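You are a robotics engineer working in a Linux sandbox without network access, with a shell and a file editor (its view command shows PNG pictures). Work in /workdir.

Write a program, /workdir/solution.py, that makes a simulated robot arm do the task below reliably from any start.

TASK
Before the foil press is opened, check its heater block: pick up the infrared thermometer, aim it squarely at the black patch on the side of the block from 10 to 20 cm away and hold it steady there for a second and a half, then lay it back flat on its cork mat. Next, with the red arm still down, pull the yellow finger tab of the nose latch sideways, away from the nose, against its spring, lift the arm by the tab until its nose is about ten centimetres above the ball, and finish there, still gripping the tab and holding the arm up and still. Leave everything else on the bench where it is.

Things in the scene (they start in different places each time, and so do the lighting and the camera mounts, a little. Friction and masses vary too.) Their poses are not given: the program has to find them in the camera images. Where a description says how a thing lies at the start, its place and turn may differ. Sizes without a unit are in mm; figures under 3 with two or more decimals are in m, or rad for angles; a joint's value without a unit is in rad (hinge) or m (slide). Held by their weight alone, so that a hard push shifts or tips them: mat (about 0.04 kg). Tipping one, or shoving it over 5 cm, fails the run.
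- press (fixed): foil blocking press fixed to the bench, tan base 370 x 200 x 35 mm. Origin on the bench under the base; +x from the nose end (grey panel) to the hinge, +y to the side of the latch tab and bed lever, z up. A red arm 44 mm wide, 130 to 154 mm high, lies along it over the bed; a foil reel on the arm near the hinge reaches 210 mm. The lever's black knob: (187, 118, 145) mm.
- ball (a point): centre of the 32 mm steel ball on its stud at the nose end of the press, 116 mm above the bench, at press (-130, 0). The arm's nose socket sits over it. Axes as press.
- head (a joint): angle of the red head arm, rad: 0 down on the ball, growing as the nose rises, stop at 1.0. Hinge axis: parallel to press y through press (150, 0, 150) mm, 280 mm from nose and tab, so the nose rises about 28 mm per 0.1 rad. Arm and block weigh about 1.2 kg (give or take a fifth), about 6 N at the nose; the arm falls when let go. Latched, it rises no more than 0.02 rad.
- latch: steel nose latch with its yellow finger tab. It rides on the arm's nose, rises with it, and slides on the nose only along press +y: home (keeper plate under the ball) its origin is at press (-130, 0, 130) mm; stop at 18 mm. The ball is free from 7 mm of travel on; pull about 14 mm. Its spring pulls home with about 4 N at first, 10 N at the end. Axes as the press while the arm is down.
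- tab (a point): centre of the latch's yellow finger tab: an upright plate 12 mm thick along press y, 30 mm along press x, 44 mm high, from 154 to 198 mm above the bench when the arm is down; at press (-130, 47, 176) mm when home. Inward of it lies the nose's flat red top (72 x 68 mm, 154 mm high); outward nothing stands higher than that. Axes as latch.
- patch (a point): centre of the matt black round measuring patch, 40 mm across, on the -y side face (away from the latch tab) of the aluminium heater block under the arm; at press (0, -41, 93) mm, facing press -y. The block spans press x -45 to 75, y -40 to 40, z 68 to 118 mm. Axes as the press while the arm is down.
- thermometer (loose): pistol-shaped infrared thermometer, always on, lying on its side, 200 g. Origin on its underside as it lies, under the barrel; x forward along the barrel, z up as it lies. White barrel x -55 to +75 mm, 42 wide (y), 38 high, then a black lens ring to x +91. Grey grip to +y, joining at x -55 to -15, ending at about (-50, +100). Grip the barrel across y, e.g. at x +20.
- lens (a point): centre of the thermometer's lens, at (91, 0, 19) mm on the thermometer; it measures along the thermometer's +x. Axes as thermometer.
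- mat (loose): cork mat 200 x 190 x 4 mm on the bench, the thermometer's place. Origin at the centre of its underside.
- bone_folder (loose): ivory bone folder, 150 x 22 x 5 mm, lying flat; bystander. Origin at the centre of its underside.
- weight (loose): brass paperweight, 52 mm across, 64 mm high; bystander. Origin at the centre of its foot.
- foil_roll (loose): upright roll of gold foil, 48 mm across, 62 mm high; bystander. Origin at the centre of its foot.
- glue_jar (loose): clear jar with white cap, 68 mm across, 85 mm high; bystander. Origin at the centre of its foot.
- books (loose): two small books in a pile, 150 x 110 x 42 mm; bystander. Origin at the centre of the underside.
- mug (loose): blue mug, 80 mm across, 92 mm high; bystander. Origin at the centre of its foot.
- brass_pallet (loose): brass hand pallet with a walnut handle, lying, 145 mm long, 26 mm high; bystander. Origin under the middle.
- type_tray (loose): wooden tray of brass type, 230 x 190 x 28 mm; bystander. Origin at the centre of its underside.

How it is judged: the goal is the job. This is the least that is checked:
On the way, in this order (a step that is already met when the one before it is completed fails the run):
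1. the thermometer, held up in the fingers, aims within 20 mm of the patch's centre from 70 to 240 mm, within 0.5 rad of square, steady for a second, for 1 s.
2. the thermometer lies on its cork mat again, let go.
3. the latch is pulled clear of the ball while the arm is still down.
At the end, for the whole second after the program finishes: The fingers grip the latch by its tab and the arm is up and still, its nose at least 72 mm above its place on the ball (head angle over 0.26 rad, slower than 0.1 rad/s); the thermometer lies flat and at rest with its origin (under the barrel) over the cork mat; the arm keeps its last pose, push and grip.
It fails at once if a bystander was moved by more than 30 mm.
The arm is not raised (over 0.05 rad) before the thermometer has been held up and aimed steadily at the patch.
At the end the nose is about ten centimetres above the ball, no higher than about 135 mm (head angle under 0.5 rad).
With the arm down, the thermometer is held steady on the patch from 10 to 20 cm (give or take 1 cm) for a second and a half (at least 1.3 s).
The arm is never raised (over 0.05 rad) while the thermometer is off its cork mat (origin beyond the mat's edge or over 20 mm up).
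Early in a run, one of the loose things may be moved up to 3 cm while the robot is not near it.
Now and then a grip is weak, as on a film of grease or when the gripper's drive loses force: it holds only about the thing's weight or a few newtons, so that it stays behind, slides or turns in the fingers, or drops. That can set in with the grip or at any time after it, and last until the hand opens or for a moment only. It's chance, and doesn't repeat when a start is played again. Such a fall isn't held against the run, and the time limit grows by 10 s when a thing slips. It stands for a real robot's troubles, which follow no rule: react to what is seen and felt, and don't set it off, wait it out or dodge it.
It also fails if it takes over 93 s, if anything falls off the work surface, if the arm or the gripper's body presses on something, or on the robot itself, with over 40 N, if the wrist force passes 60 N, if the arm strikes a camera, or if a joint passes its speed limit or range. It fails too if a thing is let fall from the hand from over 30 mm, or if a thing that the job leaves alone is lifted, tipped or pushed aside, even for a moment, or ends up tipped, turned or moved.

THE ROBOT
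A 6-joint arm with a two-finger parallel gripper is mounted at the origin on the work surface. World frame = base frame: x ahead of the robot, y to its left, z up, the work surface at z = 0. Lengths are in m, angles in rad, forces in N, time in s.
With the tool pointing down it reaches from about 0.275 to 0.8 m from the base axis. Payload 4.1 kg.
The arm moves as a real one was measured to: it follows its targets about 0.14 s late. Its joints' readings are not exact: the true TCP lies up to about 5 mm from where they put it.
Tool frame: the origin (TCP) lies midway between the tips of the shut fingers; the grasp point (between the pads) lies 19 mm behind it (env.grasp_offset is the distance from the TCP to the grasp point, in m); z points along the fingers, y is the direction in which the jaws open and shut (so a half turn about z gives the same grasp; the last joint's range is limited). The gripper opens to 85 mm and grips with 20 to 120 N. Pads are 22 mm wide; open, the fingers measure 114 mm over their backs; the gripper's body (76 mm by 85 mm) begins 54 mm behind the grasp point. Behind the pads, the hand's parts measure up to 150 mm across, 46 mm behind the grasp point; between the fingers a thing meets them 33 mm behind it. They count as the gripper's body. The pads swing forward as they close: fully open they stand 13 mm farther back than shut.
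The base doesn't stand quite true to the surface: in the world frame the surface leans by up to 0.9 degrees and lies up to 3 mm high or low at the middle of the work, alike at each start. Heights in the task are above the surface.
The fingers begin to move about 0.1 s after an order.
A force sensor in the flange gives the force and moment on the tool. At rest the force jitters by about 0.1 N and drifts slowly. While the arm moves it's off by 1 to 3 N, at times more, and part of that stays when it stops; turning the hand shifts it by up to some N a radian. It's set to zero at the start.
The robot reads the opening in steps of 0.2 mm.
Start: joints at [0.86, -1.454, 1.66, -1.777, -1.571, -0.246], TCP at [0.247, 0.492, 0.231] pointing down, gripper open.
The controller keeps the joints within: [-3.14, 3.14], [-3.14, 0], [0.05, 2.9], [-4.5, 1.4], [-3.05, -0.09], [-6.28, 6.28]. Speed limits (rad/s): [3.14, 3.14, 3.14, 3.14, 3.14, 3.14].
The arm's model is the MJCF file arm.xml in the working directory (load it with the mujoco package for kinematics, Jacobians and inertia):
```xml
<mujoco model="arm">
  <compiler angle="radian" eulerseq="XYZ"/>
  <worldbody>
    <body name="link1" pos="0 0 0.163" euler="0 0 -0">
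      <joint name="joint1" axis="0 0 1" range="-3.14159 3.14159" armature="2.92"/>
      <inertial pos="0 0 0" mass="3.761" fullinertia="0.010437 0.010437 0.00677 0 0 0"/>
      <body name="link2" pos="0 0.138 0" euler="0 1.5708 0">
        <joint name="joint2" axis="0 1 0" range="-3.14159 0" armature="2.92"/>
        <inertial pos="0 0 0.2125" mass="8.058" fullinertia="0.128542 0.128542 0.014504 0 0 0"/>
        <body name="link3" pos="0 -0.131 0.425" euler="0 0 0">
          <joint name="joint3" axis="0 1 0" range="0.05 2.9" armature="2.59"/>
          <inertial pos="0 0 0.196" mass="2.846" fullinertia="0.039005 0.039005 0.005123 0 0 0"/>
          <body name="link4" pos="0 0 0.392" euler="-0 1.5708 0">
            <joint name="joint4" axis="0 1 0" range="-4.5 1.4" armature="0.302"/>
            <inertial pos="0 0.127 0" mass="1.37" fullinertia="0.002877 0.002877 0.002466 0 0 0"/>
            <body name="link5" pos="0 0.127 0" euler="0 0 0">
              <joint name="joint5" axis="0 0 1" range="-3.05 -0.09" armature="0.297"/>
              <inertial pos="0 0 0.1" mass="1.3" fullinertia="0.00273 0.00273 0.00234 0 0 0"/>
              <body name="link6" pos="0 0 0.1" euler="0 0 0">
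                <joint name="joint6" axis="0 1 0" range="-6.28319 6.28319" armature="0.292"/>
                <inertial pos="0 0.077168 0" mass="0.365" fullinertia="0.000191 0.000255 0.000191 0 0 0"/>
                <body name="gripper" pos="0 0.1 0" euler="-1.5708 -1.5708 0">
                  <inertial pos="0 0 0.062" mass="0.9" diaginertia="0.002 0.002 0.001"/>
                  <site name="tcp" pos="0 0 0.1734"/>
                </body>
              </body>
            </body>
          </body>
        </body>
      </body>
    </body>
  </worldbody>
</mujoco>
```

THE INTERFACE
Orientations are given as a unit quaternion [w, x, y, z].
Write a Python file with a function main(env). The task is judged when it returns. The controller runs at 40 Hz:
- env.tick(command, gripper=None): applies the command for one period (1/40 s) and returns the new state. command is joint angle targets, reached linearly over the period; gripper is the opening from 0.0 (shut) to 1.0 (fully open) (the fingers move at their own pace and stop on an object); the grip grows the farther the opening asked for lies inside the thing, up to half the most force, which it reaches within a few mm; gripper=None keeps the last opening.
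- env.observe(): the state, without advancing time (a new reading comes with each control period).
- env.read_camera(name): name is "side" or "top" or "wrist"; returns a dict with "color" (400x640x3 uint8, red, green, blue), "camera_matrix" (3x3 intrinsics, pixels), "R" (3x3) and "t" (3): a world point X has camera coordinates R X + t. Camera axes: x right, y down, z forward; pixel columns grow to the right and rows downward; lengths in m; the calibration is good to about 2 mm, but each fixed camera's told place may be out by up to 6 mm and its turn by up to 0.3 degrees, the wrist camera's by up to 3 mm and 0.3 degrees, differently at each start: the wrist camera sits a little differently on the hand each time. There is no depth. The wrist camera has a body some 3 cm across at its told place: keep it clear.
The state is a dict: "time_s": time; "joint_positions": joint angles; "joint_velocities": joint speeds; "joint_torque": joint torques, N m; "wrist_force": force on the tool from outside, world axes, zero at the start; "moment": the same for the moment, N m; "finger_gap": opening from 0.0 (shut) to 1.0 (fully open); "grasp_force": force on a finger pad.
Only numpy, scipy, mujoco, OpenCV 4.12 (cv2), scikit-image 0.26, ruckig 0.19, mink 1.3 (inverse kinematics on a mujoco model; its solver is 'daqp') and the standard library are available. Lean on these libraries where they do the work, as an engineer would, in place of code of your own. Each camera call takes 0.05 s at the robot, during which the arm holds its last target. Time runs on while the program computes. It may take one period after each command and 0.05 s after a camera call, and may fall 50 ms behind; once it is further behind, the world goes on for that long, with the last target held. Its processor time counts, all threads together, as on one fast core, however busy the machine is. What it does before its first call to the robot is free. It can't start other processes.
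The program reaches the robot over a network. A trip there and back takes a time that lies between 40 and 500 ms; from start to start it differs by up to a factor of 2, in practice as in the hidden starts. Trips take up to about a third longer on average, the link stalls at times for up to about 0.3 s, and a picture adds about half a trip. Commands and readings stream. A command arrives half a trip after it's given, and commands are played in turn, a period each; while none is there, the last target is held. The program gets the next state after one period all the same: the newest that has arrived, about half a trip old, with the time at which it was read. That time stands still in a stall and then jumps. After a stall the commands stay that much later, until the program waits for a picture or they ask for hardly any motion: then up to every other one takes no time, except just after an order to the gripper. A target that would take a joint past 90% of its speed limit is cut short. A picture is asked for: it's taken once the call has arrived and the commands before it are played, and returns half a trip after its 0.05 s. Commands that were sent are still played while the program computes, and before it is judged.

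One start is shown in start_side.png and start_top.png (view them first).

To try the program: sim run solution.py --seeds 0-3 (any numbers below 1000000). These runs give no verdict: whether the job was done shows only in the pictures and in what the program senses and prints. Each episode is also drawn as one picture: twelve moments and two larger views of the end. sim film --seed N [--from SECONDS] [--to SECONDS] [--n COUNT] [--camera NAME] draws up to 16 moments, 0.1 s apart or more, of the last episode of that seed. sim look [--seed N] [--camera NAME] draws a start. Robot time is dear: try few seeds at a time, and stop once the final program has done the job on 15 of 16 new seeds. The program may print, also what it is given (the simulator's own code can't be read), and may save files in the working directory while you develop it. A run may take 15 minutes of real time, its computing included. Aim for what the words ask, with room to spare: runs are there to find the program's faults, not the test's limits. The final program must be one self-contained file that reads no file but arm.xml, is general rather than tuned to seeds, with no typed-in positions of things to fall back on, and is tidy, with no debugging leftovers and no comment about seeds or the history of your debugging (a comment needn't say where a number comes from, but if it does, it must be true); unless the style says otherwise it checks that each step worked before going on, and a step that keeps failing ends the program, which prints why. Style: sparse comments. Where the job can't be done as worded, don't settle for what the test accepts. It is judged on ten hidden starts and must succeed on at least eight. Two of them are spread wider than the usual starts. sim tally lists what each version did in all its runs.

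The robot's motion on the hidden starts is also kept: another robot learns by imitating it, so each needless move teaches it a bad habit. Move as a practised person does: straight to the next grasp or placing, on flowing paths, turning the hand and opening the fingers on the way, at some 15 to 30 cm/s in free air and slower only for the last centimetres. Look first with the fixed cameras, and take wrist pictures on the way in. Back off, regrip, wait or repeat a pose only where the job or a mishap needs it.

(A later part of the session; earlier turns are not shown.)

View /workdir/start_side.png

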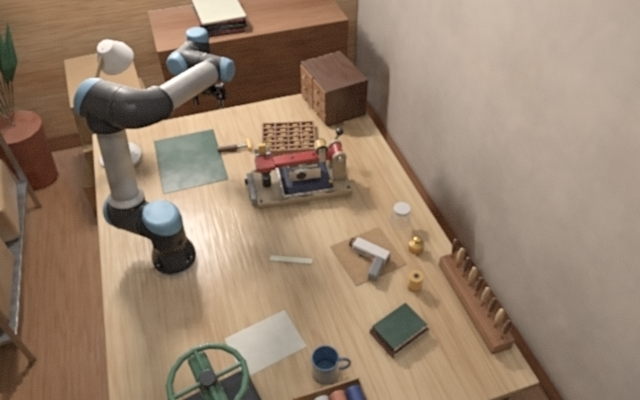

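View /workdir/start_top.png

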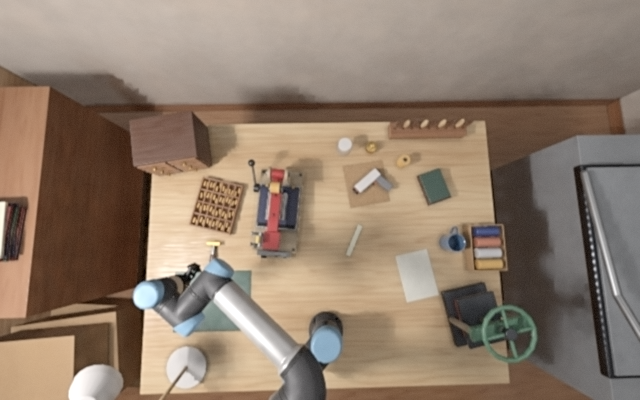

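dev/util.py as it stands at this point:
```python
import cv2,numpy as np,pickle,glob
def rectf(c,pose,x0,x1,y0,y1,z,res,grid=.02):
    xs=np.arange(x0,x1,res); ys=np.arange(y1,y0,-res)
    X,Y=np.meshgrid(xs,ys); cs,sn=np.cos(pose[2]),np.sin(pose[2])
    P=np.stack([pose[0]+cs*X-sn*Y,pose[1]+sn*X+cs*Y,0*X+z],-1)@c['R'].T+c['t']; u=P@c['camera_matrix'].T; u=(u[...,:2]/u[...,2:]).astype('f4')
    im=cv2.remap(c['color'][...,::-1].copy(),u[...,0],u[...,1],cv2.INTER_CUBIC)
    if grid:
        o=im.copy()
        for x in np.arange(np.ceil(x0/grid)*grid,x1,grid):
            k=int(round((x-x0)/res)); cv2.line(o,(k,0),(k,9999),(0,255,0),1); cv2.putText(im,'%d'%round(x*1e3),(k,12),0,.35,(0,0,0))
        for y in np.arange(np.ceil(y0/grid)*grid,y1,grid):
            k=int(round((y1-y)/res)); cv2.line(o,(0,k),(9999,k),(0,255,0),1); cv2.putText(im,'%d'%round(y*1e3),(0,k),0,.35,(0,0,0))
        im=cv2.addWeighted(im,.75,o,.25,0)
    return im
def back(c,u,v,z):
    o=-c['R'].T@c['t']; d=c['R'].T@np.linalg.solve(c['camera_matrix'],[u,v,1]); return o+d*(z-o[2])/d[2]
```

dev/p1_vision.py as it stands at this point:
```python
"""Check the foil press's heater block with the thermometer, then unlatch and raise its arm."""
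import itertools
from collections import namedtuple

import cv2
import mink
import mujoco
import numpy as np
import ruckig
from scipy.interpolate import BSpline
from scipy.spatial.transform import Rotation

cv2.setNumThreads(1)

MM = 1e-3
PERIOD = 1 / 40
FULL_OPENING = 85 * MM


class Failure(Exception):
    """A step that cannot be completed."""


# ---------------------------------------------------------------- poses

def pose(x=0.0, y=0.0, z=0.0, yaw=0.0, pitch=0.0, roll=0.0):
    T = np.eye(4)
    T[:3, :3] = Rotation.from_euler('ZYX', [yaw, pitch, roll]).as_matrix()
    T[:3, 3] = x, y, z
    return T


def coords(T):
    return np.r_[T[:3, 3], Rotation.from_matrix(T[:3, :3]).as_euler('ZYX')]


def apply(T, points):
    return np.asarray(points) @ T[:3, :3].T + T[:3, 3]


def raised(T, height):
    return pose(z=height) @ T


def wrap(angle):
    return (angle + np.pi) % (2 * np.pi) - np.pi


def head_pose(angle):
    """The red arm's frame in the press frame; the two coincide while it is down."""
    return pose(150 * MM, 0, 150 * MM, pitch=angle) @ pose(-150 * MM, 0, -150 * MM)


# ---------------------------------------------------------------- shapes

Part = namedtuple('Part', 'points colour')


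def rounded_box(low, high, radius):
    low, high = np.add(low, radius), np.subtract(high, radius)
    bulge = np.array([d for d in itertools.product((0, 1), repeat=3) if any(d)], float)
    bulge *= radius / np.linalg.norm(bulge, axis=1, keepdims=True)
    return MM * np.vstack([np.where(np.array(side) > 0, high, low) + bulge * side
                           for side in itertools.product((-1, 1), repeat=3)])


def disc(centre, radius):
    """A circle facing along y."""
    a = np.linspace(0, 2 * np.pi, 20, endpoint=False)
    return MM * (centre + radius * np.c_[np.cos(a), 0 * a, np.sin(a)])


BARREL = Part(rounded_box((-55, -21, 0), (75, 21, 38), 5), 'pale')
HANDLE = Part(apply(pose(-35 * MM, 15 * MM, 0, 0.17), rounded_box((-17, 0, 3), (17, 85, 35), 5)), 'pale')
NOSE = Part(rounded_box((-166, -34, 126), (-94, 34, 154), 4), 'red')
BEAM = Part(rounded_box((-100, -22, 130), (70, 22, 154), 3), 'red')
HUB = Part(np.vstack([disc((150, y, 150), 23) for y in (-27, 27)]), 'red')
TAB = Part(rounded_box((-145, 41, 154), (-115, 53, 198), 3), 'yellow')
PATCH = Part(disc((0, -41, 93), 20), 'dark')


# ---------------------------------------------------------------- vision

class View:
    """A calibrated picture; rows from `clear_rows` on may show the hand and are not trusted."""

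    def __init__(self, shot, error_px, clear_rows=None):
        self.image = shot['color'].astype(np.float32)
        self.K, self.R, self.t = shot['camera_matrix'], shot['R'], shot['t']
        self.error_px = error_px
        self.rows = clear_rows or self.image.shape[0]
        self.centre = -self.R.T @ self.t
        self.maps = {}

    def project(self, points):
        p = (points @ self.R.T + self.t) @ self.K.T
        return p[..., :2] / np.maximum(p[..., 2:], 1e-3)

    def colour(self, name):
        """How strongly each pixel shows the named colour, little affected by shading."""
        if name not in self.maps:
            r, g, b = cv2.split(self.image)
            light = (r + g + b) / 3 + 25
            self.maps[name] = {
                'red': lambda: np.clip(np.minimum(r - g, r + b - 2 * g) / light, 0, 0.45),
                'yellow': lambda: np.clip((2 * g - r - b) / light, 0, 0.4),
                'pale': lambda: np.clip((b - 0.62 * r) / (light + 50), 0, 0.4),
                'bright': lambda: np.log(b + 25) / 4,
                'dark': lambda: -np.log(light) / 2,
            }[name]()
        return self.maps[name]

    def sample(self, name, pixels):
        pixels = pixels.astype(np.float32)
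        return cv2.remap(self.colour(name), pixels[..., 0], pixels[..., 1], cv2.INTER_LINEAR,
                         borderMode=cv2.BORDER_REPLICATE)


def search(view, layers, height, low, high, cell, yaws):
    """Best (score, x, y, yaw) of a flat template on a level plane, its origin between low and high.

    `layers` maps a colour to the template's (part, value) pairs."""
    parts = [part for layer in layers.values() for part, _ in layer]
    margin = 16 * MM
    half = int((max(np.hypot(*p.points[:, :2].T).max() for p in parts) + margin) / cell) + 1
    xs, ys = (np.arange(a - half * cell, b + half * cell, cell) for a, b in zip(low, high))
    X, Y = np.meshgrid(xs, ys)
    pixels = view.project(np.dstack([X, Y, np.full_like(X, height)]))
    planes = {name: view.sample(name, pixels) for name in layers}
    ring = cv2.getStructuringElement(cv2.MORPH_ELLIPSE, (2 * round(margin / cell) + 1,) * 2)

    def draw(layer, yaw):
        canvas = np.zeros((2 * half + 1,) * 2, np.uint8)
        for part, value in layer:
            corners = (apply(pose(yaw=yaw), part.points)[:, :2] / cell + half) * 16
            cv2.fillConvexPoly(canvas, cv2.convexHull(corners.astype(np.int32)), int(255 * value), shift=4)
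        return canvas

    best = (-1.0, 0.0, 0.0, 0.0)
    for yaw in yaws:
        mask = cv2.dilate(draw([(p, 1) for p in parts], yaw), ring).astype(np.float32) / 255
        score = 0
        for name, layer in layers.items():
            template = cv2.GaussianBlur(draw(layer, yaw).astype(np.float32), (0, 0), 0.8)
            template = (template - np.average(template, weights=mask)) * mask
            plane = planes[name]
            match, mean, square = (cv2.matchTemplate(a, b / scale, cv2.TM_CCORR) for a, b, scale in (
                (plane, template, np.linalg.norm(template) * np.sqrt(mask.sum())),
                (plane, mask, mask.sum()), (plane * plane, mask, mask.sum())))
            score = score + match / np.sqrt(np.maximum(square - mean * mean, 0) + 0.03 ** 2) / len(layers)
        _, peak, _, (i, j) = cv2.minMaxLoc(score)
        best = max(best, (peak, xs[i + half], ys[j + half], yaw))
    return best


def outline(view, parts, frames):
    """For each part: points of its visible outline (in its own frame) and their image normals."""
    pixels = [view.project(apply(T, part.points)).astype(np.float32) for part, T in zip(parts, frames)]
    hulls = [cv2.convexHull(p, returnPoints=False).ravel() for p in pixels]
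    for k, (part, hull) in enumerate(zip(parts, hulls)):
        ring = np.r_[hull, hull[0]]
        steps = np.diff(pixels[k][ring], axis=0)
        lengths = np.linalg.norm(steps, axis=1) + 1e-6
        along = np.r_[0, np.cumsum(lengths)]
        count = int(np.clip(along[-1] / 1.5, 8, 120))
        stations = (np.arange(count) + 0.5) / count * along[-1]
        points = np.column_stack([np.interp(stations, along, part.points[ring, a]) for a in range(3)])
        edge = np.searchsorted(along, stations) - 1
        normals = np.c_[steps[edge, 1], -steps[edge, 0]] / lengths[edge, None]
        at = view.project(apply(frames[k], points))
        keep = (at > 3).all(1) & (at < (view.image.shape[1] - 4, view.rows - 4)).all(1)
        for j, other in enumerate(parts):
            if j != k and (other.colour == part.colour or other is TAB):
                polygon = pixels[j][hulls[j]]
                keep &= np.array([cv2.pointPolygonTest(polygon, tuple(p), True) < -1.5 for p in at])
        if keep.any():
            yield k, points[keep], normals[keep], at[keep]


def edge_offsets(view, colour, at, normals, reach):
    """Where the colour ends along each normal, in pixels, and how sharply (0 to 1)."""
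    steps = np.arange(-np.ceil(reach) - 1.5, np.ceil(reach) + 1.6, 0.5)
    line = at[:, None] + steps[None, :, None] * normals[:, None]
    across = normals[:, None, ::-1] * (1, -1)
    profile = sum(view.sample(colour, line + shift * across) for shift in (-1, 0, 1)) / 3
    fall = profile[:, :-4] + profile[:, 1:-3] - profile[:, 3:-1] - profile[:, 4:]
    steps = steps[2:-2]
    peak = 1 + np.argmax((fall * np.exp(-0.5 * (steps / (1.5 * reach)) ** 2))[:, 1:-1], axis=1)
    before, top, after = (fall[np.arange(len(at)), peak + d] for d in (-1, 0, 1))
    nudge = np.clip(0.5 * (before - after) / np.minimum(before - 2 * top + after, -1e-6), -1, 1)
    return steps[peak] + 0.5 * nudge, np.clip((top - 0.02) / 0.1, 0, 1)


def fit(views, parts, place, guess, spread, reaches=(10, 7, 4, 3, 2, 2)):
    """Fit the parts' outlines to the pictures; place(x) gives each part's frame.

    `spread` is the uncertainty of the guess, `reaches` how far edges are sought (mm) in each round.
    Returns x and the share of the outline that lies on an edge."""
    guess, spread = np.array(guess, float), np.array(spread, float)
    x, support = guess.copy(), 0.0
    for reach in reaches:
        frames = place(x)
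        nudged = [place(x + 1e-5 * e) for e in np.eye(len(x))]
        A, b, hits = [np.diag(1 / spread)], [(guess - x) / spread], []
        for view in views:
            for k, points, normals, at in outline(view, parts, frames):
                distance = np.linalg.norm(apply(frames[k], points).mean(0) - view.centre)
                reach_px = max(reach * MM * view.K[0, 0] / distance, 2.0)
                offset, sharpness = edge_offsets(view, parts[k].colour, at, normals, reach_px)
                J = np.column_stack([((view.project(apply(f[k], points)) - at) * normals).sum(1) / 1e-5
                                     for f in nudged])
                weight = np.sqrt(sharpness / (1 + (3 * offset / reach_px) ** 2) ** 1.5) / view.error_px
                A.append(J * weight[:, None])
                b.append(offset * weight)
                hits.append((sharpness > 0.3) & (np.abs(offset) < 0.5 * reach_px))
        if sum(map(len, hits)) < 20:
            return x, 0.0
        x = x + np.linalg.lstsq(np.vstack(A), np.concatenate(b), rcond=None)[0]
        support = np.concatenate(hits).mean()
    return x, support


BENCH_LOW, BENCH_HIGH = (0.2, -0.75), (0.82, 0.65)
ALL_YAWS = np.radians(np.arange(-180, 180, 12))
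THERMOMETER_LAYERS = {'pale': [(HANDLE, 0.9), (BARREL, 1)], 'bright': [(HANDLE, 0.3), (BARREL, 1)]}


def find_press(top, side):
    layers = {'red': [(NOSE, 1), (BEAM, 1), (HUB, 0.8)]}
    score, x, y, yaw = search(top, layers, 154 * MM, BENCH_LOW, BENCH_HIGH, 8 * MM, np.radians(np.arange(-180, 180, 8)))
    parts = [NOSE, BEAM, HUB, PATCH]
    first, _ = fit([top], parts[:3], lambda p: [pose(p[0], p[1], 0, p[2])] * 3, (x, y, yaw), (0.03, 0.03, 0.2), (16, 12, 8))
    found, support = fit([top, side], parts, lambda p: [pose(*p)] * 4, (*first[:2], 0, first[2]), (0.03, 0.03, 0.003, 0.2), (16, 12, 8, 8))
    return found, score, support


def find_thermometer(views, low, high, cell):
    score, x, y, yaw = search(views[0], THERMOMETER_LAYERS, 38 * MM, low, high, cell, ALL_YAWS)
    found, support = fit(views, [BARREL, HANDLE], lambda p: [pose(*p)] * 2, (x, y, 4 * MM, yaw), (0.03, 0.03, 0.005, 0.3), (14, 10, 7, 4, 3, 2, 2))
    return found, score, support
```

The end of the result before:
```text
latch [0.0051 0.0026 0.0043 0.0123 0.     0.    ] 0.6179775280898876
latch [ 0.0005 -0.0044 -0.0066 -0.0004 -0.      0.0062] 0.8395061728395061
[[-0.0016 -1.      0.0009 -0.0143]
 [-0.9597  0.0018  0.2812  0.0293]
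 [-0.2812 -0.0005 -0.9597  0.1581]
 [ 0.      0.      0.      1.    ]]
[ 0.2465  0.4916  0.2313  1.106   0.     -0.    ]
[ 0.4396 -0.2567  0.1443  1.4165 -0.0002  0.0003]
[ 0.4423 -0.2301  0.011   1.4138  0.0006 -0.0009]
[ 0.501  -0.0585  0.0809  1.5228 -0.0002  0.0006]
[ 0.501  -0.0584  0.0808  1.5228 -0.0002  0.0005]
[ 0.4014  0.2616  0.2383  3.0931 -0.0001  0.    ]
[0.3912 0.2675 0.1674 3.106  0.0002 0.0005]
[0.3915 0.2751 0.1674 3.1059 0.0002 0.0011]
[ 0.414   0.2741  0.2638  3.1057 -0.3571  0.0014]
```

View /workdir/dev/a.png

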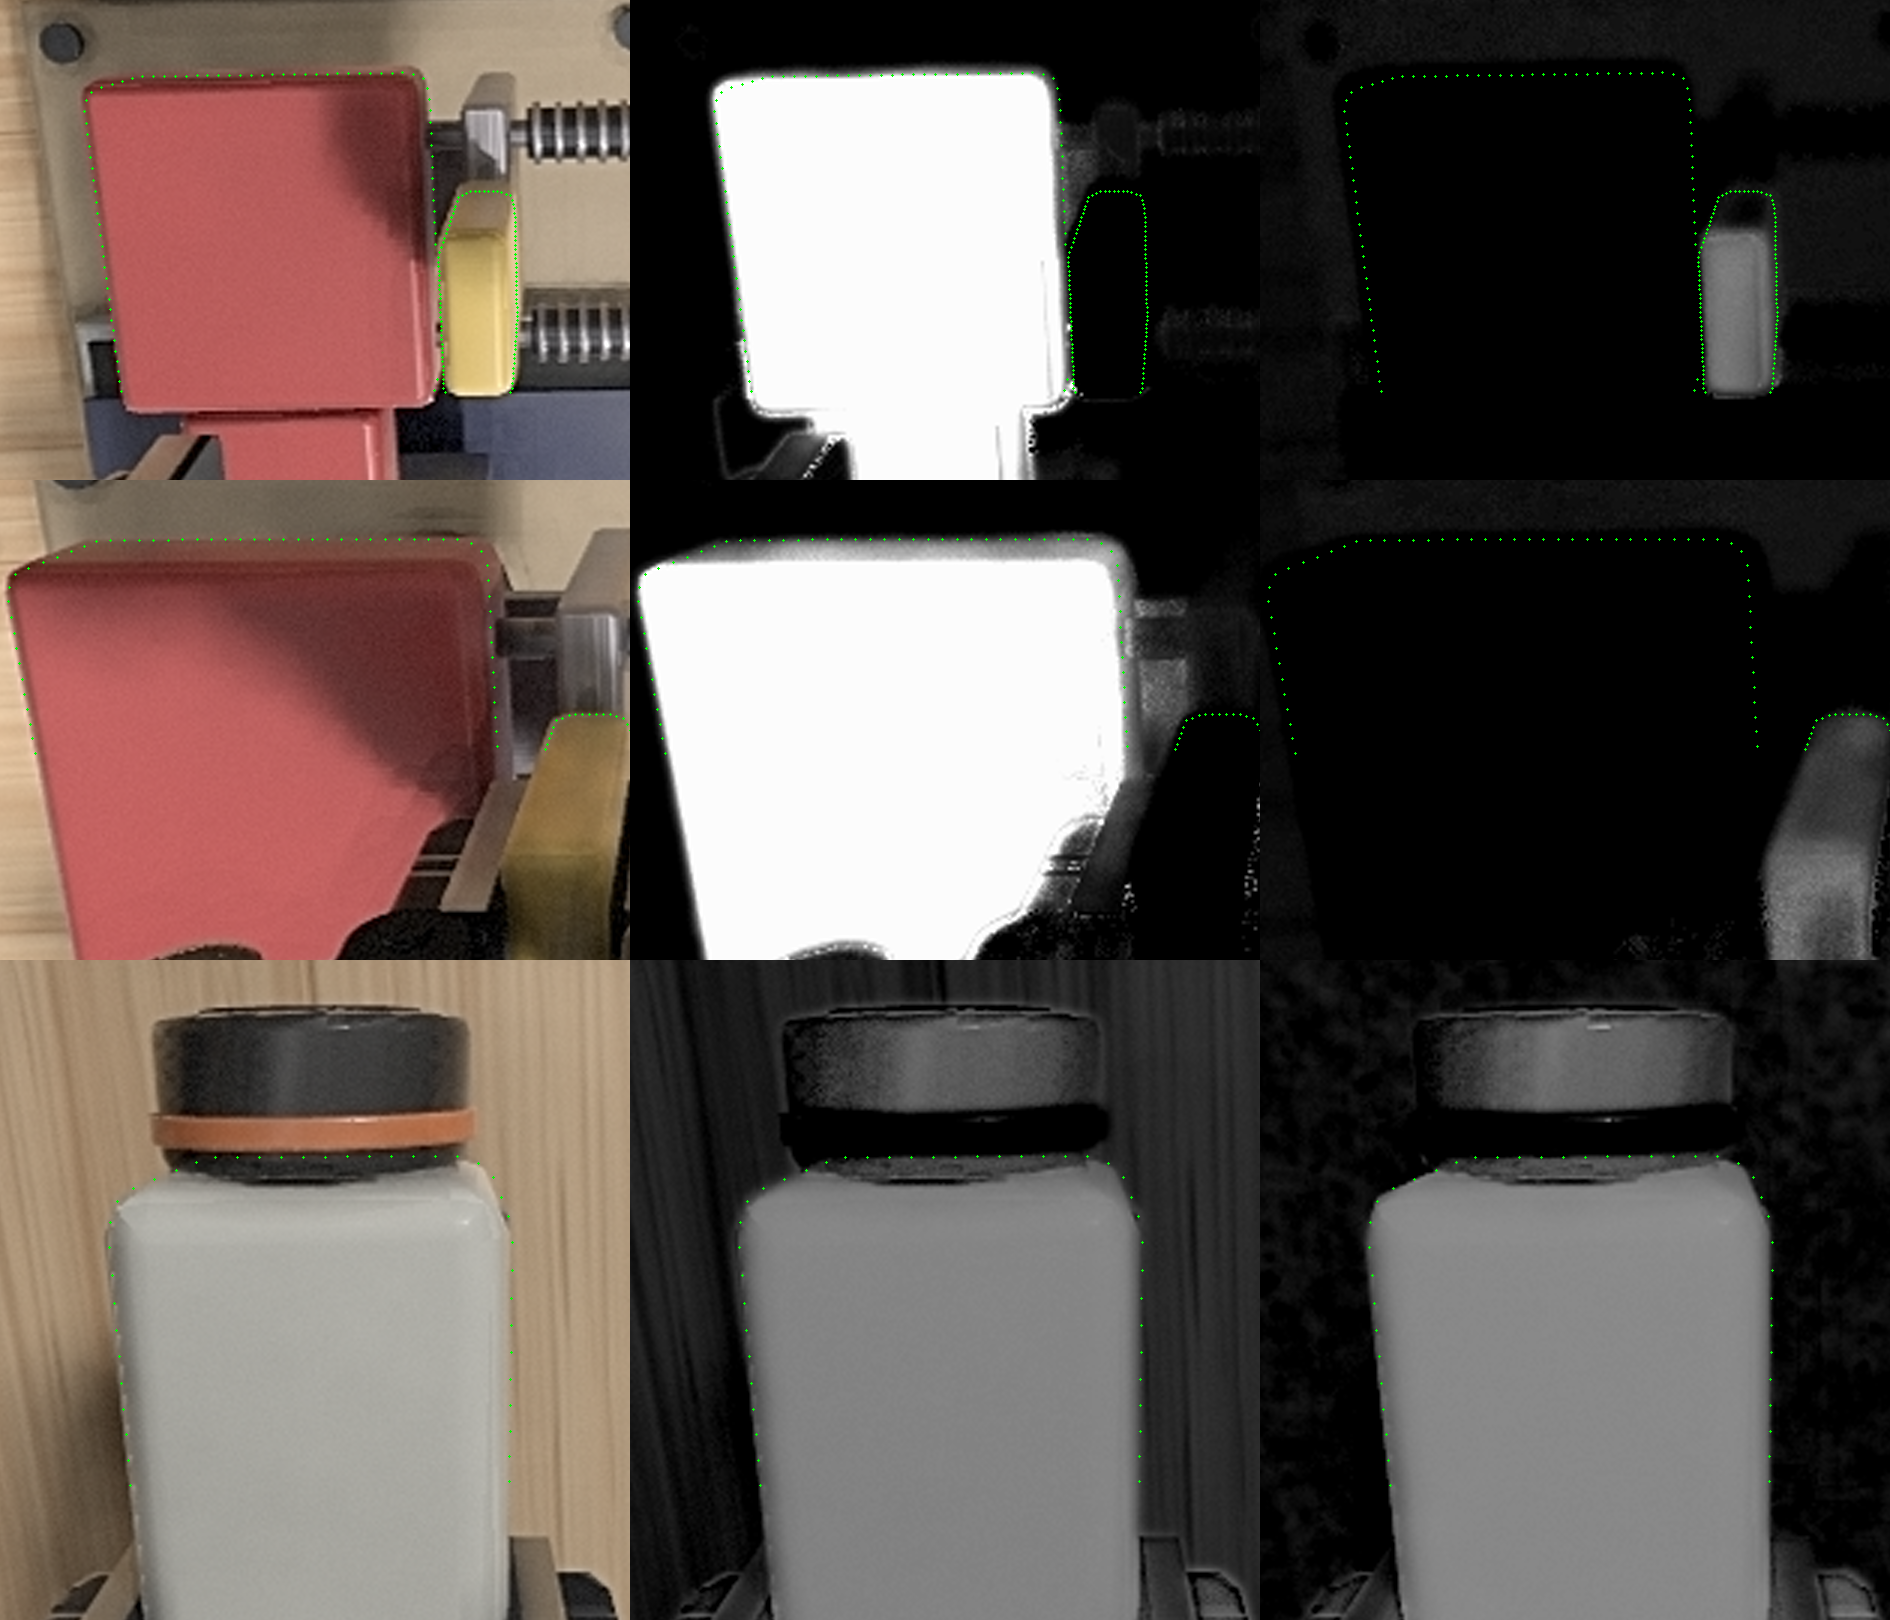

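```bash
cd /workdir; python - <<'E'
s=open('dev/p1_vision.py').read()
s=s[:s.index('BENCH_LOW, BENCH_HIGH =')]
s=s.replace('''FULL_OPENING = 85 * MM
''','''FULL_OPENING = 85 * MM
CRUISE = 0.28
TURN_RATE = 1.6
FIRM_GRIP = 25.0
TRIES = 5

WORK_AREA = (0.2, -0.75), (0.82, 0.65)
MAT_HEIGHT = 4 * MM
BARREL_WIDTH = 42 * MM
TAB_WIDTH = 12 * MM
AIM_DISTANCE = 145 * MM
AIM_TIME = 1.5
LATCH_PULL = 14 * MM
OPEN_ANGLE = 0.357
''')
s=s.replace('''    """A step that cannot be completed."""
''','''    """A step that cannot be completed."""


class Dropped(Exception):
    """The thermometer is no longer between the fingers."""
''')
s=s.replace('''def raised(T, height):
    return pose(z=height) @ T
''','''def above(T, height):
    return T[:3, 3] + (0, 0, height)


def difference(A, B):
    """Distance and angle between two frames."""
    return np.linalg.norm(A[:3, 3] - B[:3, 3]), Rotation.from_matrix(A[:3, :3].T @ B[:3, :3]).magnitude()
''')
s=s.replace('''

# ---------------------------------------------------------------- shapes
''','''

# The hand's frame is the tool's turned over, so that z is up when the fingers point down.
FLIP = pose(roll=np.pi)
PADS = pose(z=19 * MM)
HAND_ON_BARREL = pose(14 * MM, 0, 7 * MM)
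HAND_ON_TAB = pose(-130 * MM, 47 * MM, 164 * MM, np.pi)
HAND_OVER_BARREL = pose(-15 * MM, 0, 150 * MM)
HAND_OVER_NOSE = pose(-62 * MM, 23 * MM, 260 * MM, np.pi)
AIMED = pose(0, -(41 + 91) * MM - AIM_DISTANCE, (93 - 19) * MM, np.pi / 2)


# ---------------------------------------------------------------- shapes
''')
s=s.replace("Part = namedtuple('Part', 'points colour')\n","Part = namedtuple('Part', 'points colour')\nLatch = namedtuple('Latch', 'press angle travel support')\n")
s=s.replace('''def disc(centre, radius):
    """A circle facing along y."""
    a = np.linspace(0, 2 * np.pi, 20, endpoint=False)
    return MM * (centre + radius * np.c_[np.cos(a), 0 * a, np.sin(a)])
''','''def discs(centres, radius, axis):
    a = np.linspace(0, 2 * np.pi, 24, endpoint=False)
    rim = radius * np.insert(np.c_[np.cos(a), np.sin(a)], axis, 0, axis=1)
    return MM * np.vstack([centre + rim for centre in centres])
''')
s=s.replace("np.vstack([disc((150, y, 150), 23) for y in (-27, 27)])","discs([(150, -26, 150), (150, 26, 150)], 23, 1)").replace("disc((0, -41, 93), 20)","discs([(0, -41, 93)], 20, 1)")
s=s.replace("NOSE = Part(","LENS = Part(discs([(81, 0, 19), (91, 0, 19)], 17, 0), 'dark')\nNOSE = Part(")
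s=s.replace('''            if j != k and (other.colour == part.colour or other is TAB):
''','''            if j > k or (j < k and other.colour == part.colour):
''').replace('''and their image normals."""''','''and their image normals.

    Later parts hide earlier ones, and parts of one colour merge."""''')
s=s.replace("/ light, 0, 0.45)","/ light, 0, 0.7)")
s=s.replace('''    def __init__(self, shot, error_px, clear_rows=None):''','''    def __init__(self, shot, error_px, clear_rows=None):''')
s+='''def find_press(top, side):
    """The press's frame: found in the top picture, then averaged with the side picture's fit."""
    layers = {'red': [(NOSE, 1), (BEAM, 1), (HUB, 0.8)]}
    yaws = np.radians(np.arange(-180, 180, 8))
    score, *guess = search(top, layers, 154 * MM, *WORK_AREA, 8 * MM, yaws)
    if score < 0.55:
        raise Failure('the press is not in sight')

    def place(p):
        return [pose(p[0], p[1], 0, p[2])] * 4

    first, _ = fit(top, [NOSE, BEAM, HUB], place, guess, (0.03, 0.03, 0.2), (18, 14, 10, 10, 10))
    second, support = fit(side, [NOSE, BEAM, HUB, PATCH], place, first, (0.02, 0.02, 0.01), (20, 16, 12, 10, 10))
    print('press', score, first, second, support) #DEV
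    return place(first + (0.4 * (second - first) if support > 0.3 else 0))[0]


def around(T, radius):
    return T[:2, 3] - radius, T[:2, 3] + radius


def find_thermometer(view, area, cell):
    """The frame of the lying thermometer, or None."""
    layers = {'pale': [(HANDLE, 0.9), (BARREL, 1)], 'bright': [(HANDLE, 0.3), (BARREL, 1)]}
    score, x, y, yaw = search(view, layers, 38 * MM, *area, cell, np.radians(np.arange(-180, 180, 12)))
    found, support = fit(view, [BARREL, HANDLE], lambda p: [pose(*p)] * 2, (x, y, MAT_HEIGHT, yaw),
                         (0.03, 0.03, 0.004, 0.3), (14, 10, 7, 4, 3, 2, 2))
    print('thermo', found, round(score, 2), round(support, 2)) #DEV
    return pose(*found) if score > 0.55 and support > 0.45 else None


def held_frame(slip):
    """The thermometer in the hand's frame after it has slipped by (x, y, z, yaw, pitch) about the pads."""
    return PADS @ pose(*slip) @ np.linalg.inv(HAND_ON_BARREL @ PADS)


def find_slip(view, hand):
    """How the thermometer has slipped between the pads, or None if it is not seen there."""
    best, best_support = None, 0.55
    for pitch, drop in itertools.product((0, -0.25, -0.5, -0.75, 0.25), (0, -15 * MM)):
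        slip, support = fit(view, [BARREL, LENS], lambda p: [hand @ held_frame(p)] * 2, (0, 0, drop, 0, pitch),
                            (0.02, 0.005, 0.02, 0.02, 0.3), (12, 8, 5, 3, 2, 1, 1))
        if support > best_support and abs(slip[4]) < 1.2:
            best, best_support = slip, support
        if best_support > 0.8:
            break
    print('slip', best, round(best_support, 2), pitch, drop) #DEV
    return best


def find_latch(view, press, angles, travel, spread):
    """Refit the press's place (x, y, z, yaw), the arm's angle and the latch's travel to a wrist picture."""
    nose = pose(-130 * MM, 0, 154 * MM)

    def place(p):
        head = press @ nose @ pose(*p[:4]) @ np.linalg.inv(nose) @ head_pose(p[4])
        return head, head, head @ pose(y=p[5])

    fits = [fit(view, [NOSE, BEAM, TAB], place, (0, 0, 0, 0, angle, travel), spread, (16, 12, 8, 5, 3, 2, 1.5, 1.5))
            for angle in angles]
    found, support = max(fits, key=lambda f: f[1])
    print('latch', found, round(support, 2)) #DEV
    return Latch(place(np.r_[found[:4], 0, 0])[0], found[4], found[5], support)


# ---------------------------------------------------------------- robot

class Robot:
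    def __init__(self, env):
        self.env = env
        self.arm = mink.Configuration(mujoco.MjModel.from_xml_path('arm.xml'))
        self.reach = mink.FrameTask('tcp', 'site', position_cost=1.0, orientation_cost=1.0)
        self.state = env.observe()
        self.joints = np.array(self.state['joint_positions'])
        self.hand = self.sensed_hand()
        self.opening = FULL_OPENING
        self.camera_shift = 0.0

    @property
    def time(self):
        return self.state['time_s']

    @property
    def gap(self):
        return self.state['finger_gap'] * FULL_OPENING

    @property
    def force(self):
        return np.array(self.state['wrist_force'])

    def holds(self, width):
        return abs(self.gap - width) < 5 * MM

    def grips_firmly(self, width):
        return self.holds(width) and self.state['grasp_force'] > FIRM_GRIP

    def sensed_hand(self):
        self.arm.update(np.array(self.state['joint_positions']))
        return self.arm.get_transform_frame_to_world('tcp', 'site').as_matrix() @ FLIP

    def step(self, hand):
        self.arm.update(self.joints)
        self.reach.set_target(mink.SE3.from_matrix(hand @ FLIP))
        for _ in range(3):
            self.arm.integrate_inplace(mink.solve_ik(self.arm, [self.reach], 1.0, 'daqp', 1e-8), 1.0)
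        if np.linalg.norm(self.reach.compute_error(self.arm)) > 3 * MM:
            raise Failure('a pose is out of reach')
        self.joints, self.hand = self.arm.q.copy(), hand
        self.hold(PERIOD)

    def hold(self, seconds):
        for _ in range(round(seconds / PERIOD)):
            self.state = self.env.tick(self.joints, self.opening / FULL_OPENING)

    def wait(self, done, timeout):
        start = self.time
        while not done():
            if self.time > start + timeout:
                return False
            self.hold(PERIOD)
        return True

    def settle(self):
        self.wait(lambda: difference(self.sensed_hand(), self.hand)[0] < 1.5 * MM, 1.0)

    def follow(self, path, duration, stop=None):
        """Run path(u), u from 0 to 1, easing in and out; `duration` is its length at full speed.

        Brakes and returns False if stop() comes true."""
        duration = max(duration, 1e-3)
        planner, now, then = ruckig.Ruckig(1, PERIOD), ruckig.InputParameter(1), ruckig.OutputParameter(1)
        now.target_position = [duration]
        now.max_velocity, now.max_acceleration, now.max_jerk = [1.0], [3.0], [16.0]
        going, result = True, ruckig.Result.Working
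        while result == ruckig.Result.Working:
            if going and stop and stop():
                going = False
                now.control_interface = ruckig.ControlInterface.Velocity
                now.max_acceleration, now.max_jerk = [8.0], [120.0]
            result = planner.update(now, then)
            then.pass_to_input(now)
            self.step(path(np.clip(then.new_position[0] / duration, 0, 1)))
        return going

    def move(self, goal, via=(), speed=CRUISE, leave=CRUISE, arrive=CRUISE, stop=None):
        """Flow to the goal along a spline, slower near its ends if asked.

        `via` holds the spline's inner control points, each as (position, share of the turn made)."""
        start, end = coords(self.hand), coords(goal)
        # The heading is joint 1 less joint 6; joint 6 goes the short way unless that winds it up.
        swing = wrap(np.arctan2(end[1], end[0]) - np.arctan2(start[1], start[0]))
        twist = wrap(swing - (end[3] - start[3]))
        if abs(self.joints[5] + twist) > 5.8:
            twist -= 2 * np.pi * np.sign(twist)
        end[3] = start[3] + swing - twist
        points = [start, *(np.r_[p, start[3:] + share * (end - start)[3:]] for p, share in via), end]
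        degree = min(3, len(points) - 1)
        spline = BSpline(np.r_[[0] * degree, np.linspace(0, 1, len(points) - degree + 1), [1] * degree], points, degree)
        u = np.linspace(0, 1, 400)
        steps = np.diff(spline(u), axis=0)
        length, turn = np.linalg.norm(steps[:, :3], axis=1), np.linalg.norm(steps[:, 3:], axis=1)
        gone = np.cumsum(length)
        limit = np.minimum(speed, np.minimum(leave + 5 * gone, arrive + 5 * (gone[-1] - gone)))
        clock = np.r_[0, np.cumsum(np.hypot(length / limit, turn / TURN_RATE) + 1e-9)]
        return self.follow(lambda s: pose(*spline(np.interp(s * clock[-1], clock, u))), clock[-1], stop)

    def grip(self, width):
        """Close on a thing of this width, meeting it gently; True if it is then held firmly."""
        while self.opening > width - 4 * MM:
            self.opening -= PERIOD * (0.12 if self.opening > width + 8 * MM else 0.045)
            self.hold(PERIOD)
        self.opening = 0.0
        return self.wait(lambda: self.grips_firmly(width), 0.9)

    def release(self, opening):
        self.opening = opening
        if not self.wait(lambda: self.gap > opening - 14 * MM, 2.0):
            raise Failure('the fingers do not open')

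    def look(self, pause=0.125, clear_rows=245):
        """A wrist picture and the hand's frame as it was taken."""
        self.hold(pause)
        shot = self.env.read_camera('wrist')
        self.state = self.env.observe()
        hand = self.sensed_hand()
        shot = dict(shot, t=shot['t'] - shot['R'] @ hand[:3, 1] * self.camera_shift)
        return View(shot, 2, clear_rows), hand

    def fixed_view(self, name):
        return View(self.env.read_camera(name), 6)


# ---------------------------------------------------------------- the job

class Job:
    def __init__(self, env):
        self.robot = Robot(env)
        self.press = None
        self.home = None
        self.slip = np.zeros(5)
        self.measured = False

    def run(self):
        robot = self.robot
        top, side = robot.fixed_view('top'), robot.fixed_view('side')
        self.press = find_press(top, side)
        lying = self.spot_thermometer([top, side], WORK_AREA)
        for _ in range(TRIES):
            if lying is None:
                raise Failure('the thermometer is not in sight')
            self.use_thermometer(lying)
            self.go_over_nose()
            lying = self.spot_thermometer(map(robot.fixed_view, ('top', 'side')), around(self.home, 0.15))
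            if lying is not None and difference(lying, self.home)[0] < 40 * MM:
                return self.open_press()
            print('the thermometer is not in its place')
        raise Failure('the thermometer does not stay on its mat')

    @staticmethod
    def spot_thermometer(views, area):
        sightings = (find_thermometer(view, area, 6 * MM) for view in views)
        return next((T for T in sightings if T is not None), None)

    # ------------------------------------------------------------ thermometer

    def use_thermometer(self, lying):
        """Measure, if that is still to do, and leave the thermometer where it first lay."""
        robot = self.robot
        for _ in range(TRIES):
            lying = self.close_in(lying)
            if self.home is None:
                self.home = lying
            try:
                self.pick_up(lying)
                self.measured = self.measured or self.measure()
                self.lay_down()
            except Dropped:
                print('the thermometer slipped out at %.1f s' % robot.time)
                robot.release(70 * MM)
                x, y, _, yaw = coords(robot.hand @ held_frame(np.zeros(5)))[:4]
                lying = pose(x, y, MAT_HEIGHT, yaw)
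                continue
            if self.measured:
                return
            lying = self.home
        raise Failure('the thermometer keeps slipping')

    def close_in(self, lying):
        """Bring the open hand over the thermometer and return its frame as the wrist camera sees it."""
        robot = self.robot
        robot.opening = 66 * MM
        for _ in range(3):
            hover = lying @ HAND_OVER_BARREL
            start, end = robot.hand[:3, 3], hover[:3, 3]
            if self.crosses_press(start, end):
                via = [(np.r_[(start + f * (end - start))[:2], 0.28], share) for f, share in ((0.25, 0.25), (0.9, 1))]
            else:
                via = [(above(robot.hand, 0.6 * max(end[2] - start[2], 0)), 0)] * 2
            robot.move(hover, via)
            view, _ = robot.look()
            robot.fixed_view('side') #DEV
            seen = find_thermometer(view, around(lying, 0.1), 4 * MM)
            if seen is not None:
                distance, angle = difference(seen, lying)
                if distance < 50 * MM and angle < 0.8:
                    return seen
            else:
                seen = self.spot_thermometer(map(robot.fixed_view, ('side', 'top')), WORK_AREA)
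                if seen is None:
                    break
            lying = seen
        raise Failure('the thermometer cannot be found lying flat')

    def crosses_press(self, start, end):
        line = apply(np.linalg.inv(self.press), np.linspace(start, end, 40))
        return (np.abs(line[:, :2]) < (0.28, 0.16)).all(1).any()

    def pick_up(self, lying):
        robot = self.robot
        goal = lying @ HAND_ON_BARREL
        robot.move(goal, [(above(goal, 0.1), 1), (above(goal, 0.055), 1)], arrive=0.06)
        self.slip = np.zeros(5)
        for _ in range(2):
            if robot.grip(BARREL_WIDTH):
                return
            if not robot.holds(BARREL_WIDTH):
                break
            print('weak grip on the thermometer, gripping again')
            robot.release(66 * MM)
        raise Dropped

    def carry(self, goal, **pace):
        """Carry the thermometer in a low arc, higher if it has to swing round."""
        robot = self.robot
        start = robot.hand
        top = 0.095 + 0.055 * np.clip((difference(start, goal)[1] - 0.5) / 0.6, 0, 1)
        via = [(np.r_[T[:2, 3], max(top, T[2, 3])], share) for share, T in enumerate((start, goal))]
        if top > 0.1:
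            via = via[:1] + via if start[2, 3] < goal[2, 3] else via + via[1:]
        if not robot.move(goal, via, stop=lambda: not robot.holds(BARREL_WIDTH), **pace):
            raise Dropped

    def check_hold(self, pause=0.0):
        """Look at the thermometer in the fingers; True if it sits as last seen."""
        robot = self.robot
        slip = find_slip(*robot.look(pause, clear_rows=280))
        if not robot.holds(BARREL_WIDTH):
            raise Dropped
        if slip is None:
            raise Failure('the thermometer is in the fingers but cannot be made out')
        # The pads centre the barrel, so a sideways offset is the camera's.
        robot.camera_shift -= slip[1]
        slip[[1, 3]] = 0
        unmoved = np.linalg.norm((slip - self.slip)[:3]) < 4 * MM and abs(slip[4] - self.slip[4]) < 0.03
        if not unmoved:
            self.slip = slip
        return unmoved

    def measure(self):
        """Hold the thermometer on the patch; False if it needs a fresh grip first."""
        robot = self.robot
        self.carry(self.press @ AIMED @ HAND_ON_BARREL, leave=0.08)
        for _ in range(3):
            robot.settle()
            start = robot.time
            if self.check_hold():
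                robot.wait(lambda: robot.time > start + AIM_TIME or not robot.holds(BARREL_WIDTH), 2 * AIM_TIME)
                if self.check_hold():
                    return True
            print('the thermometer has shifted in the fingers')
            sound = np.linalg.norm(self.slip[:3]) < 10 * MM and abs(self.slip[4]) < 0.15
            if not (sound and robot.grips_firmly(BARREL_WIDTH)):
                break
            robot.move(self.press @ AIMED @ np.linalg.inv(held_frame(self.slip)), speed=0.1)
        return False

    def lay_down(self):
        robot = self.robot
        # The hand leans to level a turned thermometer, but only so far; the mat turns it the rest.
        level = np.r_[self.slip[:4], np.clip(self.slip[4], -0.4, 0.4)]
        goal = self.home @ np.linalg.inv(held_frame(level))
        self.carry(goal, arrive=0.03)
        robot.hold(0.1)
        robot.release(64 * MM)

    # ------------------------------------------------------------ press

    def go_over_nose(self):
        robot = self.robot
        goal = self.press @ HAND_OVER_NOSE
        climb = max(goal[2, 3] - robot.hand[2, 3], 0)
        robot.move(goal, [(above(robot.hand, 0.25 * climb), 0), (above(robot.hand, climb), 0), (above(goal, 0.02), 1)])
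        robot.opening = 40 * MM

    def open_press(self):
        robot = self.robot
        angles, spread = [0.0], (0.02, 0.02, 0.006, 0.04, 1e-4, 1e-4)
        for _ in range(TRIES):
            latch = find_latch(robot.look(0)[0], self.press, angles, 0, spread)
            if latch.support < 0.4:
                raise Failure('the latch cannot be made out')
            self.press = latch.press
            if self.pull_latch(latch) and self.lift_arm(latch.angle):
                return print('done at %.1f s' % robot.time)
            robot.release(40 * MM)
            goal = self.press @ HAND_OVER_NOSE
            robot.move(goal, [(above(robot.hand, max(0.27 - robot.hand[2, 3], 0.01)), 0)] * 2)
            robot.settle()
            # A fallen arm may rest on the ball instead of latching again.
            angles, spread = [0.0, 0.07, 0.14], (0.002, 0.002, 1e-4, 0.005, 0.1, 0.01)
        raise Failure('the tab keeps slipping')

    def hand_on_tab(self, angle, travel):
        return self.press @ head_pose(angle) @ pose(y=travel) @ HAND_ON_TAB

    def pull_latch(self, latch):
        robot = self.robot
        # Closing a little outward of the tab starts the pull instead of pushing it against its stop.
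        begun = max(latch.travel, 0) + 2.5 * MM
        goal = self.hand_on_tab(latch.angle, begun)
        robot.move(goal, [(above(goal, 0.085), 1), (above(goal, 0.05), 1)], arrive=0.06)
        if not robot.grip(TAB_WIDTH):
            print('no firm grip on the tab')
            return False
        robot.move(self.hand_on_tab(latch.angle, LATCH_PULL), speed=0.04)
        seen = find_latch(robot.look(0.2)[0], self.press, [latch.angle], LATCH_PULL, (0.002, 0.002, 0.002, 0.005, 1e-4, 0.01))
        print('pull force', self.press[:3, :3].T @ robot.force) #DEV
        if seen.travel > 10 * MM and robot.grips_firmly(TAB_WIDTH):
            return True
        print('the latch is not clear of the ball')
        robot.move(goal, speed=0.04)
        return False

    def swing(self, angle):
        """Turn the hand about the press's hinge; False if the tab is lost or the arm resists."""
        robot = self.robot
        grip = np.linalg.inv(self.press) @ robot.hand
        return robot.follow(lambda u: self.press @ head_pose(u * angle) @ grip, abs(angle) / 0.33,
                            lambda: not robot.holds(TAB_WIDTH) or np.linalg.norm(robot.force) > 30)

    def lift_arm(self, angle):
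        robot = self.robot
        for _ in range(2):
            if not self.swing(OPEN_ANGLE - angle):
                break
            robot.settle()
            seen = find_latch(robot.look(0.1)[0], self.press, [OPEN_ANGLE, OPEN_ANGLE - 0.07], LATCH_PULL,
                              (0.003, 0.003, 1e-4, 0.01, 0.1, 0.01))
            angle = seen.angle
            print('lift force', self.press[:3, :3].T @ robot.force, robot.gap) #DEV
            if not robot.grips_firmly(TAB_WIDTH) or angle < OPEN_ANGLE - 0.07:
                break
            if angle > OPEN_ANGLE - 0.03:
                return True
        print('the tab slipped at %.1f s' % robot.time)
        if robot.holds(TAB_WIDTH):
            self.swing(-angle)
        return False


def main(env):
    try:
        Job(env).run()
    except Failure as reason:
        print('stopped:', reason)
'''
# single-view fit
s=s.replace("def fit(views, parts, place, guess, spread, reaches=(10, 7, 4, 3, 2, 2)):","def fit(view, parts, place, guess, spread, reaches):").replace("outlines to the pictures;","outlines to the picture;")
a=s.index("        for view in views:\n            for k, points"); b=s.index("        if sum(map(len, hits))")
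body=s[a:b].split('\n')[1:]
s=s[:a]+'\n'.join(l[4:] if l.startswith('    ') else l for l in body)+s[b:]
open('dev/src.py','w').write(s)
E
cat > dev/build.sh <<'E'
cd /workdir; grep -v '#DEV' dev/src.py > solution.py; cat dev/src.py dev/wrap.txt > dev/run.py
E
sh dev/build.sh
cat > dev/t3.py <<'E'
from util import *
from src import *
np.set_printoptions(precision=4,suppress=True,linewidth=160)
import time
L=pickle.load(open(sorted(glob.glob('data/log*'))[0],'rb'))
arm=mink.Configuration(mujoco.MjModel.from_xml_path('arm.xml'))
W=[(c,k) for n,t,k,c in L['shots'] if n=='wrist']
for c,k in W[2:5]:
    arm.update(L['ticks'][k][2]['joint_positions']); H=arm.get_transform_frame_to_world('tcp','site').as_matrix()@FLIP
    t=time.process_time(); find_slip(View(c,2,280),H); print(time.process_time()-t)
E
python dev/t3.py
```

```text
slip [-0.0003  0.0001  0.0021  0.0157  0.0127] 0.91 0 0
0.03423799999999999
slip [-0.0001  0.      0.0045  0.0181  0.0621] 0.84 0 0
0.016740960000000138
slip [-0.     -0.0001  0.0045  0.0183  0.0619] 0.81 0 0
0.015906439999999966
```

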